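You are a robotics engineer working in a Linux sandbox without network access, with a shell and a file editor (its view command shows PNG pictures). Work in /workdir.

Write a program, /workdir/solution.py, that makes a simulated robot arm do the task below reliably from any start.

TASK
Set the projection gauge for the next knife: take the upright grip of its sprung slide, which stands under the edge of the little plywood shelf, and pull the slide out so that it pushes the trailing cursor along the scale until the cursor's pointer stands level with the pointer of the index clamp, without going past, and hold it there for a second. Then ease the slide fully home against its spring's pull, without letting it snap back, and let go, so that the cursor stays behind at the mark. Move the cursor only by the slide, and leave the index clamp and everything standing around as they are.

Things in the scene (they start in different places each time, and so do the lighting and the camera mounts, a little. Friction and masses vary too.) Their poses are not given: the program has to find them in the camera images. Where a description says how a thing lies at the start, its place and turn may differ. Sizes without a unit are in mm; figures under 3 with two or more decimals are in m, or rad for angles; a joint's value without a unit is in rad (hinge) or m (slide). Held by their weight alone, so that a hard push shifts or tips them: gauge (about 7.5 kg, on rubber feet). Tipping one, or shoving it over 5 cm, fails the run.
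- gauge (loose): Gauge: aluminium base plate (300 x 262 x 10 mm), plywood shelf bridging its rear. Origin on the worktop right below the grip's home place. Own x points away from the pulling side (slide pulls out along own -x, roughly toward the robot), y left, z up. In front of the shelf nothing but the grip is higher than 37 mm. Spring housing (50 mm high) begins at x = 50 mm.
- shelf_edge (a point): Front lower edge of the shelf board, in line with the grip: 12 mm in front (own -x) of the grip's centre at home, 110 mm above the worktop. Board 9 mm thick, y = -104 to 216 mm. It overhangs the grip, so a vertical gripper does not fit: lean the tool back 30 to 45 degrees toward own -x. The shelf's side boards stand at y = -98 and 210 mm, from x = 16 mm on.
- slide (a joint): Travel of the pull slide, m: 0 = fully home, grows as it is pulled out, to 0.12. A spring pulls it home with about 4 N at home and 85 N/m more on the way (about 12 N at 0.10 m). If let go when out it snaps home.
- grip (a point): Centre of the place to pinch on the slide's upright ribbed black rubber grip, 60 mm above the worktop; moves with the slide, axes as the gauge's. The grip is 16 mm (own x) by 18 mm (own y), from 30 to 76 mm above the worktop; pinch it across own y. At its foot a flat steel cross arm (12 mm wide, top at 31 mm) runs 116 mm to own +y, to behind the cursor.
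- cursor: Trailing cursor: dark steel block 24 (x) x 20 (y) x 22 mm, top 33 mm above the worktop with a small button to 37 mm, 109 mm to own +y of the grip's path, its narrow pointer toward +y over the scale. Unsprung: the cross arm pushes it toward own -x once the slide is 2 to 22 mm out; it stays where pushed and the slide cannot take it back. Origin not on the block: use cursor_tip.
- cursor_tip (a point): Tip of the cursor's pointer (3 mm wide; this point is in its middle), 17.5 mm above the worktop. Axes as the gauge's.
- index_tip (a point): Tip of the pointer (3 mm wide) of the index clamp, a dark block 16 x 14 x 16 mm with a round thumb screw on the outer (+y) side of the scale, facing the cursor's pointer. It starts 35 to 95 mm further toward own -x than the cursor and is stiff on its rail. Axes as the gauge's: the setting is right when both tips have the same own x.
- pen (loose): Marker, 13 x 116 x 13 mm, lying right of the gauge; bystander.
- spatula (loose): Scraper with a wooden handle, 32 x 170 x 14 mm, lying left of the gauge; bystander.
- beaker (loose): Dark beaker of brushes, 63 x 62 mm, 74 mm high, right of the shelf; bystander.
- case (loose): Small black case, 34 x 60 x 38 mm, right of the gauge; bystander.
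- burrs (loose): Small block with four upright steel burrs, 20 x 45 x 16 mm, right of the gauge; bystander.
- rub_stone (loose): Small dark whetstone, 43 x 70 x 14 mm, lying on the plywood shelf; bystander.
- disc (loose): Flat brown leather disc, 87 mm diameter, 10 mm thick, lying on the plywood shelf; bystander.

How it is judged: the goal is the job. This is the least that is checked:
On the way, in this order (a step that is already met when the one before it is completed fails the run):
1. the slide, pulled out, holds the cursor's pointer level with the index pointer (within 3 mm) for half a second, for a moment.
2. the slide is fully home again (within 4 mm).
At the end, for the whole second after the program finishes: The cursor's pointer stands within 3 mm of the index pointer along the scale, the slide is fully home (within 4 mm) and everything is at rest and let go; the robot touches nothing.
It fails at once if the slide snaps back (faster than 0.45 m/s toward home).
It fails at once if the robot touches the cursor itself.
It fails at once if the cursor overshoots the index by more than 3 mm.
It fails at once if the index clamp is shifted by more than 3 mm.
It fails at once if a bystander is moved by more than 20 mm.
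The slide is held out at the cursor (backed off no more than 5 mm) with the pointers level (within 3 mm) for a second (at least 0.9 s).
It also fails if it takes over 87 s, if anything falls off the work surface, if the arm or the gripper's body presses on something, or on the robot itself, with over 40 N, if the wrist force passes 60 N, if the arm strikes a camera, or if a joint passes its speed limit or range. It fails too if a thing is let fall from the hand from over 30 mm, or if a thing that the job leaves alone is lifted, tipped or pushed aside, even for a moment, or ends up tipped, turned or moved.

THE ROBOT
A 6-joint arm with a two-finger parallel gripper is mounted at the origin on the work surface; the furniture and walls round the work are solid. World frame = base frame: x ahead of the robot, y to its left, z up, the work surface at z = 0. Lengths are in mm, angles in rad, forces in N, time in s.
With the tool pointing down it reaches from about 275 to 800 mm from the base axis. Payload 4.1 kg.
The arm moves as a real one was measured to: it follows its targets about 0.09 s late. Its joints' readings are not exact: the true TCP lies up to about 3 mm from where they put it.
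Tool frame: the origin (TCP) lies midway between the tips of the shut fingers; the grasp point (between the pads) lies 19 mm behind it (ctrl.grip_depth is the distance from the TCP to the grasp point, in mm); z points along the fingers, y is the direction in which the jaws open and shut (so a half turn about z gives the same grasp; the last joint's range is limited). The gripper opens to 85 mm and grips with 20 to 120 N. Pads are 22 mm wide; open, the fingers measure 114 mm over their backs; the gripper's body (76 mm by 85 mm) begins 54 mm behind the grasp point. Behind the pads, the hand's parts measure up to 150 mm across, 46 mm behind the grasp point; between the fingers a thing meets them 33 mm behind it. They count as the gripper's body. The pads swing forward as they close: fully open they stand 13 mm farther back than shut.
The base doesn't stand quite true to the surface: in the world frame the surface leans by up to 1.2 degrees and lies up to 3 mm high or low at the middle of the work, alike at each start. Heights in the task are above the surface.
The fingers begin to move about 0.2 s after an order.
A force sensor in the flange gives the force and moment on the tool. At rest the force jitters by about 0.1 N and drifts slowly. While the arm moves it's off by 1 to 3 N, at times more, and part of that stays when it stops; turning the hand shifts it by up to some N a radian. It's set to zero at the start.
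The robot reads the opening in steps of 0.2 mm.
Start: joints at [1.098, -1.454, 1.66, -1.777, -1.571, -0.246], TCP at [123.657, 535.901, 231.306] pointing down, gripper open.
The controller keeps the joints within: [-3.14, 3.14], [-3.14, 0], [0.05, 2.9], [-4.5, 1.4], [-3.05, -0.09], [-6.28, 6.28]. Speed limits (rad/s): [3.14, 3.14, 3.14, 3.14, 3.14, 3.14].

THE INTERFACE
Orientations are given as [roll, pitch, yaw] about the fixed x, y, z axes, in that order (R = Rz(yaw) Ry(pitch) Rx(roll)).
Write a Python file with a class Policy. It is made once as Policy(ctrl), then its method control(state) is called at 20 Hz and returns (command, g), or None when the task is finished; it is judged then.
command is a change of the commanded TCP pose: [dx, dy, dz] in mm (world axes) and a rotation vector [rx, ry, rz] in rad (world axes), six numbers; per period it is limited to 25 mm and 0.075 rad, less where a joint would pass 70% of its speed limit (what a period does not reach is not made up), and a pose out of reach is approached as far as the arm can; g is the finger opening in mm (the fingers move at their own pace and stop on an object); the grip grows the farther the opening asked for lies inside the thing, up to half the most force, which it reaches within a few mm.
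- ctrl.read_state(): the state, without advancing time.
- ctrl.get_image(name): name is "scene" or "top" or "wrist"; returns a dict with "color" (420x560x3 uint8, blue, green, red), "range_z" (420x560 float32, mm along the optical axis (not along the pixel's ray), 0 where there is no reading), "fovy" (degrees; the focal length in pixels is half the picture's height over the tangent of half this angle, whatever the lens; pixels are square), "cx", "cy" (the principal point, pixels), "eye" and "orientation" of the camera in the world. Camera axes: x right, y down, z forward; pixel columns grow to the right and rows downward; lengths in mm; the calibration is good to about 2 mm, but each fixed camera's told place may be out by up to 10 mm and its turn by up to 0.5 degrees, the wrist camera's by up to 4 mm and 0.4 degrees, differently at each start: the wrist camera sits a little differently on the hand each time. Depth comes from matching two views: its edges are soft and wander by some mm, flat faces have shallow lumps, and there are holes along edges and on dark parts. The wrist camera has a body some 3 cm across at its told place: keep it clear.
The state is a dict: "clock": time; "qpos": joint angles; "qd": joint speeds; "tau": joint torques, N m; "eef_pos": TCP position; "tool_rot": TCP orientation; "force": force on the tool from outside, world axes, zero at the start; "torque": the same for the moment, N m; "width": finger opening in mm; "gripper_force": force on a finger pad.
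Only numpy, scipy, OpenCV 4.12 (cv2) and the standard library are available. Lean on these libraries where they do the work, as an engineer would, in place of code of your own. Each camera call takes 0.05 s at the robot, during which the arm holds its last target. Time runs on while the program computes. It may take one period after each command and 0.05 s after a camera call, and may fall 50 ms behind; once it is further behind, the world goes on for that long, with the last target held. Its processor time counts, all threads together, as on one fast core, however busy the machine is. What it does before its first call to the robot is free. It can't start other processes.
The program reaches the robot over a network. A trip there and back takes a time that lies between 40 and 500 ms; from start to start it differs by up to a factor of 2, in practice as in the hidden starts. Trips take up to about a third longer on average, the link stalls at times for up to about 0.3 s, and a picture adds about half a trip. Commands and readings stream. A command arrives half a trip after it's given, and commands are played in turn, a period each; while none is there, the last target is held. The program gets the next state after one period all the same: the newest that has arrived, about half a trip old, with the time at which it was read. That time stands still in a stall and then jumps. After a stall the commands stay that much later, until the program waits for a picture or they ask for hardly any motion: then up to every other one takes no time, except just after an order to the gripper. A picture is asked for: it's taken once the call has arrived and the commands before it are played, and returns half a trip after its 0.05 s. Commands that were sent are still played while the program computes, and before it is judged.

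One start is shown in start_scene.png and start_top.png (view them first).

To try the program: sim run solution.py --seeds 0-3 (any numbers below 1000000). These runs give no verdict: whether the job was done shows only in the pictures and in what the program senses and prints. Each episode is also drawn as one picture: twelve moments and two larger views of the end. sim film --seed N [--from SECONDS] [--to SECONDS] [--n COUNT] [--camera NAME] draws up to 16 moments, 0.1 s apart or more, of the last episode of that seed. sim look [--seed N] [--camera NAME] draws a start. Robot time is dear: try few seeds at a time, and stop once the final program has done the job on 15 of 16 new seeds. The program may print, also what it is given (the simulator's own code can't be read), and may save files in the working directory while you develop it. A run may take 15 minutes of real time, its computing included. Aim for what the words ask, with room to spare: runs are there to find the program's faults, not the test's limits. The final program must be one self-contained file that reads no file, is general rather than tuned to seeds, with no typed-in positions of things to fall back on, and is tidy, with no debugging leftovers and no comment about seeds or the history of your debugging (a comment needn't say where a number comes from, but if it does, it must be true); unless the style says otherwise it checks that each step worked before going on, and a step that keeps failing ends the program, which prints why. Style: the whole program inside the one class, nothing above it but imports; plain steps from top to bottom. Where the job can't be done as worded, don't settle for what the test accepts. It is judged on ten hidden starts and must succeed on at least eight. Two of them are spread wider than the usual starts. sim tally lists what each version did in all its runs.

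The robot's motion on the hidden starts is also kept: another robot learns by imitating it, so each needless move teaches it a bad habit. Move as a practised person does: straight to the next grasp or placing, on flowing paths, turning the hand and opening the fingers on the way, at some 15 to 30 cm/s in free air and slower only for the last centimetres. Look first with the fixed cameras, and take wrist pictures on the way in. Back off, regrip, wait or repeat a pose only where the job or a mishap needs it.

View /workdir/start_scene.png

View /workdir/start_top.png

```bash
cd /workdir; ls -la; sim --help; sim run --help; sim look --help; nproc; python3 -c "import matplotlib; print('mpl')"
```

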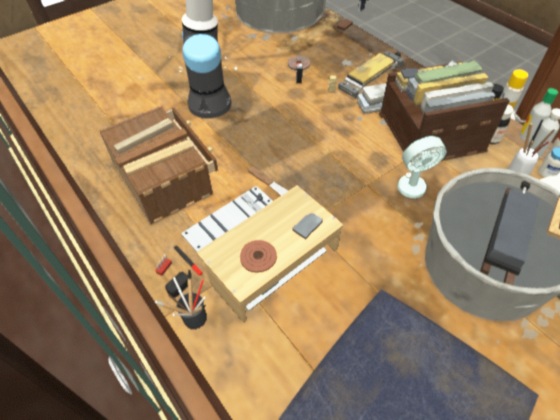

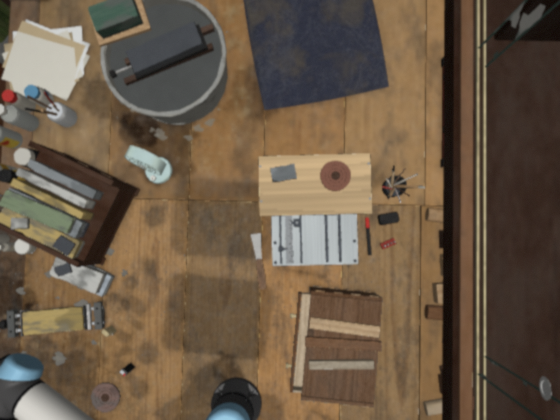

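```text
total 648
drwxr-xr-x  3 agent agent   4096 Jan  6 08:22 .
drwxr-xr-x 23 root  root    4096 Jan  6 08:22 ..
drwxr-xr-x  2 agent agent   4096 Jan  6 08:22 pics
-rw-r--r--  1 agent agent 352389 Jan  1  1970 start_scene.png
-rw-r--r--  1 agent agent 291568 Jan  1  1970 start_top.png
usage: sim [-h] {run,look,film,tally} ...

positional arguments:
  {run,look,film,tally}

options:
  -h, --help            show this help message and exit
usage: sim run [-h] [--seeds SEEDS] [--film] program

positional arguments:
  program

options:
  -h, --help     show this help message and exit
  --seeds SEEDS
  --film
usage: sim look [-h] [--seed SEED] [--camera CAMERA]

options:
  -h, --help       show this help message and exit
  --seed SEED
  --camera CAMERA
4
Traceback (most recent call last):
  File "<string>", line 1, in <module>
    import matplotlib; print('mpl')
    ^^^^^^^^^^^^^^^^^
ModuleNotFoundError: No module named 'matplotlib'
```

```bash
cd /workdir; mkdir -p data; cat > cap.py <<'E'
import numpy as np, pickle, time, os
class Policy:
    def __init__(s, ctrl):
        s.c=ctrl
    def control(s, st):
        d={n:s.c.get_image(n) for n in ('top','scene','wrist')}
        d['st']=st
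        k=len(os.listdir('data'))
        pickle.dump(d,open(f'data/cap{k}.pkl','wb'))
        print(st, s.c.grip_depth, [a for a in dir(s.c) if a[0]!='_'])
        for n in ('top','scene','wrist'): print(n,{k:v for k,v in d[n].items() if k not in('color','range_z')})
        return None
E
sim run cap.py --seeds 0-5; ls data pics; sim tally
```

```text
seed 0: ran (2.22 s)
  peaks (forces smoothed over 0.04 s; joint_speed as a share of its limit): {'wrist_N': 0.02, 'joint_speed': 0.0}
  printed:
    {'clock': 0.0, 'qpos': array([ 1.09788 , -1.453512,  1.660032, -1.777296, -1.5708  , -0.246132]), 'qd': array([ 1.03843016e-03, -3.96483538e-04, -1.89455999e-03, -5.84009275e-04,
           -9.22949057e-04, -6.87846584e-05]), 'tau': array([-4.19508135e-01, -2.71409661e+01, -2.27783190e+01, -2.54975977e+00,
           -9.46058395e-03,  2.11605073e-03]), 'eef_pos': array([123.66193786, 535.887132  , 231.29665076]), 'tool_rot': array([-3.14159126e+00,  2.06091810e-05,  1.34401200e+00]), 'force': array([0., 0., 0.]), 'torque': array([-7.81701398e-05, -1.09987884e-03,  6.65328149e-04]), 'gripper_force': 0.0, 'width': 85.34} 18.700000000000003 ['MotionError', 'get_image', 'grip_depth', 'read_state']
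    top {'fovy': 48.60413783828418, 'cx': 283.3413767649298, 'cy': 209.97070984274728, 'eye': array([ 523.79850122,  -94.93411648, 1407.29011624]), 'orientation': array([-3.08565204, -0.01755262, -1.5708414 ])}
    scene {'fovy': 49.8471993096679, 'cx': 283.4837340693048, 'cy': 207.15324454655124, 'eye': array([1173.46022029, -564.02529144, 1010.84805174]), 'orientation': array([-2.45905818,  0.0343535 ,  0.92503838])}
    wrist {'fovy': 68.24204235617702, 'cx': 276.2198312904703, 'cy': 212.20121890894256, 'eye': array([129.04147251, 610.58081578, 373.95496929]), 'orientation': array([ 2.84945719e+00, -7.67345736e-05, -2.26783330e-01])}
seed 1: ran (2.49 s)
  peaks (forces smoothed over 0.04 s; joint_speed as a share of its limit): {'wrist_N': 0.02, 'joint_speed': 0.0}
  printed:
    {'clock': 0.0, 'qpos': array([ 1.097904, -1.453488,  1.660008, -1.777308, -1.5708  , -0.246096]), 'qd': array([-1.09748040e-04,  4.12902017e-04, -1.64967338e-03,  3.79150514e-05,
            2.27207248e-03,  1.37995256e-03]), 'tau': array([-4.18377935e-01, -2.71478004e+01, -2.27757395e+01, -2.54898578e+00,
           -3.70133441e-03,  4.88473253e-03]), 'eef_pos': array([123.65518463, 535.9020387 , 231.29665703]), 'tool_rot': array([3.14159112e+00, 8.97078027e-06, 1.34400000e+00]), 'force': array([0., 0., 0.]), 'torque': array([0.01274822, 0.00849832, 0.00480367]), 'gripper_force': 0.0, 'width': 85.34} 18.700000000000003 ['MotionError', 'get_image', 'grip_depth', 'read_state']
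    top {'fovy': 48.60413783828418, 'cx': 283.3413767649298, 'cy': 209.97070984274728, 'eye': array([ 518.53514715, -104.23799072, 1399.84505536]), 'orientation': array([-3.10952206, -0.01960314, -1.58981942])}
    scene {'fovy': 49.8471993096679, 'cx': 283.4837340693048, 'cy': 207.15324454655124, 'eye': array([1191.34426573, -544.49540589, 1009.14843589]), 'orientation': array([-2.48172776,  0.01645752,  0.92040719])}
    wrist {'fovy': 68.24204235617702, 'cx': 276.2198312904703, 'cy': 212.20121890894256, 'eye': array([129.04176189, 610.58074774, 373.95627814]), 'orientation': array([ 2.84945701e+00, -7.67698010e-05, -2.26783470e-01])}
seed 2: ran (2.3 s)
  peaks (forces smoothed over 0.04 s; joint_speed as a share of its limit): {'wrist_N': 0.02, 'joint_speed': 0.0}
  printed:
    {'clock': 0.0, 'qpos': array([ 1.097928, -1.453488,  1.66002 , -1.777296, -1.570812, -0.246072]), 'qd': array([-0.0003168 , -0.00062374,  0.00082402,  0.00070608,  0.00146755,
           -0.00128966]), 'tau': array([-4.19489412e-01, -2.71523945e+01, -2.27785227e+01, -2.54986367e+00,
           -8.98767230e-03, -3.72292310e-03]), 'eef_pos': array([123.64181596, 535.89681169, 231.28965316]), 'tool_rot': array([3.14158533e+00, 3.51709395e-05, 1.34400000e+00]), 'force': array([0., 0., 0.]), 'torque': array([-0.0001957 ,  0.00185204,  0.00139661]), 'gripper_force': 0.0, 'width': 85.34} 18.700000000000003 ['MotionError', 'get_image', 'grip_depth', 'read_state']
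    top {'fovy': 48.60413783828418, 'cx': 283.3413767649298, 'cy': 209.97070984274728, 'eye': array([ 508.72352658, -113.1293516 , 1433.45519462]), 'orientation': array([-3.08587763, -0.01075154, -1.60080612])}
    scene {'fovy': 49.8471993096679, 'cx': 283.4837340693048, 'cy': 207.15324454655124, 'eye': array([1167.57027281, -561.0266693 , 1015.4985112 ]), 'orientation': array([-2.47977359,  0.00922442,  0.9458737 ])}
    wrist {'fovy': 68.24204235617702, 'cx': 276.2198312904703, 'cy': 212.20121890894256, 'eye': array([129.03924006, 610.58013962, 373.95655754]), 'orientation': array([ 2.84945715e+00, -7.67070819e-05, -2.26783458e-01])}
seed 3: ran (2.45 s)
  peaks (forces smoothed over 0.04 s; joint_speed as a share of its limit): {'wrist_N': 0.02, 'joint_speed': 0.0}
  printed:
    {'clock': 0.0, 'qpos': array([ 1.097904, -1.453488,  1.659996, -1.777296, -1.570776, -0.246096]), 'qd': array([-5.90236856e-04,  9.49797345e-04, -5.01268449e-05,  1.03659125e-03,
            1.33484437e-04, -8.99745064e-04]), 'tau': array([-4.23851526e-01, -2.71601130e+01, -2.27796968e+01, -2.54401653e+00,
           -6.52827389e-03, -7.16081742e-04]), 'eef_pos': array([123.64978245, 535.90588596, 231.30126113]), 'tool_rot': array([-3.14157091e+00,  3.12391349e-06,  1.34400000e+00]), 'force': array([0., 0., 0.]), 'torque': array([-0.01003597,  0.00157191,  0.00765067]), 'gripper_force': 0.0, 'width': 85.34} 18.700000000000003 ['MotionError', 'get_image', 'grip_depth', 'read_state']
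    top {'fovy': 48.60413783828418, 'cx': 283.3413767649298, 'cy': 209.97070984274728, 'eye': array([ 523.43473994, -113.40459557, 1427.35136531]), 'orientation': array([-3.10200127, -0.0155247 , -1.58306561])}
    scene {'fovy': 49.8471993096679, 'cx': 283.4837340693048, 'cy': 207.15324454655124, 'eye': array([1178.47847201, -548.37563999, 1019.71301953]), 'orientation': array([-2.47041184,  0.00725604,  0.94580074])}
    wrist {'fovy': 68.24204235617702, 'cx': 276.2198312904703, 'cy': 212.20121890894256, 'eye': array([129.04045635, 610.58056388, 373.95599573]), 'orientation': array([ 2.84945729e+00, -7.66872172e-05, -2.26783072e-01])}
seed 4: ran (2.25 s)
  peaks (forces smoothed over 0.04 s; joint_speed as a share of its limit): {'wrist_N': 0.02, 'joint_speed': 0.0}
  printed:
    {'clock': 0.0, 'qpos': array([ 1.097904, -1.453488,  1.660008, -1.777284, -1.570788, -0.246096]), 'qd': array([ 2.66876537e-05,  5.13385868e-04, -7.04099096e-04, -6.34114322e-04,
           -3.04849407e-04,  3.26169430e-04]), 'tau': array([-4.20398334e-01, -2.71564383e+01, -2.27797202e+01, -2.54779686e+00,
           -1.36486615e-02, -2.82069886e-03]), 'eef_pos': array([123.64927529, 535.89769145, 231.29425717]), 'tool_rot': array([-3.14157670e+00,  2.93242485e-05,  1.34400000e+00]), 'force': array([0., 0., 0.]), 'torque': array([ 0.0017803 , -0.00332976,  0.01558163]), 'gripper_force': 0.0, 'width': 85.34} 18.700000000000003 ['MotionError', 'get_image', 'grip_depth', 'read_state']
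    top {'fovy': 48.60413783828418, 'cx': 283.3413767649298, 'cy': 209.97070984274728, 'eye': array([ 521.1757735 , -105.70612156, 1394.61384221]), 'orientation': array([-3.08149057, -0.02128364, -1.60567472])}
    scene {'fovy': 49.8471993096679, 'cx': 283.4837340693048, 'cy': 207.15324454655124, 'eye': array([1184.19265044, -537.88885438, 1034.11490248]), 'orientation': array([-2.4938958 ,  0.02076424,  0.95631406])}
    wrist {'fovy': 68.24204235617702, 'cx': 276.2198312904703, 'cy': 212.20121890894256, 'eye': array([129.0428088 , 610.58100551, 373.95649729]), 'orientation': array([ 2.84945722e+00, -7.68327649e-05, -2.26783499e-01])}
seed 5: ran (2.18 s)
  peaks (forces smoothed over 0.04 s; joint_speed as a share of its limit): {'wrist_N': 0.02, 'joint_speed': 0.0}
  printed:
    {'clock': 0.0, 'qpos': array([ 1.097916, -1.453512,  1.660008, -1.77732 , -1.570788, -0.24612 ]), 'qd': array([ 6.59321833e-04,  1.87252036e-03, -1.04130273e-03, -1.37491099e-03,
            9.73212549e-04, -9.48904401e-05]), 'tau': array([-4.19882810e-01, -2.71659905e+01, -2.27849404e+01, -2.54539469e+00,
           -1.50474853e-02,  2.45774567e-03]), 'eef_pos': array([123.64658066, 535.90647814, 231.31065892]), 'tool_rot': array([-3.14159132e+00, -2.88680376e-05,  1.34403600e+00]), 'force': array([0., 0., 0.]), 'torque': array([-0.01499562, -0.00527413, -0.00127934]), 'gripper_force': 0.0, 'width': 85.34} 18.700000000000003 ['MotionError', 'get_image', 'grip_depth', 'read_state']
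    top {'fovy': 48.60413783828418, 'cx': 283.3413767649298, 'cy': 209.97070984274728, 'eye': array([ 496.22148741, -106.33113902, 1427.51098166]), 'orientation': array([-3.074544  , -0.01890927, -1.5936552 ])}
    scene {'fovy': 49.8471993096679, 'cx': 283.4837340693048, 'cy': 207.15324454655124, 'eye': array([1180.38643695, -533.45611511, 1011.08717132]), 'orientation': array([-2.47595066,  0.03397179,  0.91577362])}
    wrist {'fovy': 68.24204235617702, 'cx': 276.2198312904703, 'cy': 212.20121890894256, 'eye': array([129.03895086, 610.58013629, 373.95581939]), 'orientation': array([ 2.84945719e+00, -7.67345736e-05, -2.26783330e-01])}
6 run
data:
cap0.pkl
cap1.pkl
cap2.pkl
cap3.pkl
cap4.pkl
cap5.pkl

pics:
version 1, cap.py: 6 runs, on seeds 0-5; peak wrist force 0 N, highest fall 0 mm, largest shift of a thing to be left alone 0 mm
The program as it stands hasn't run.
```

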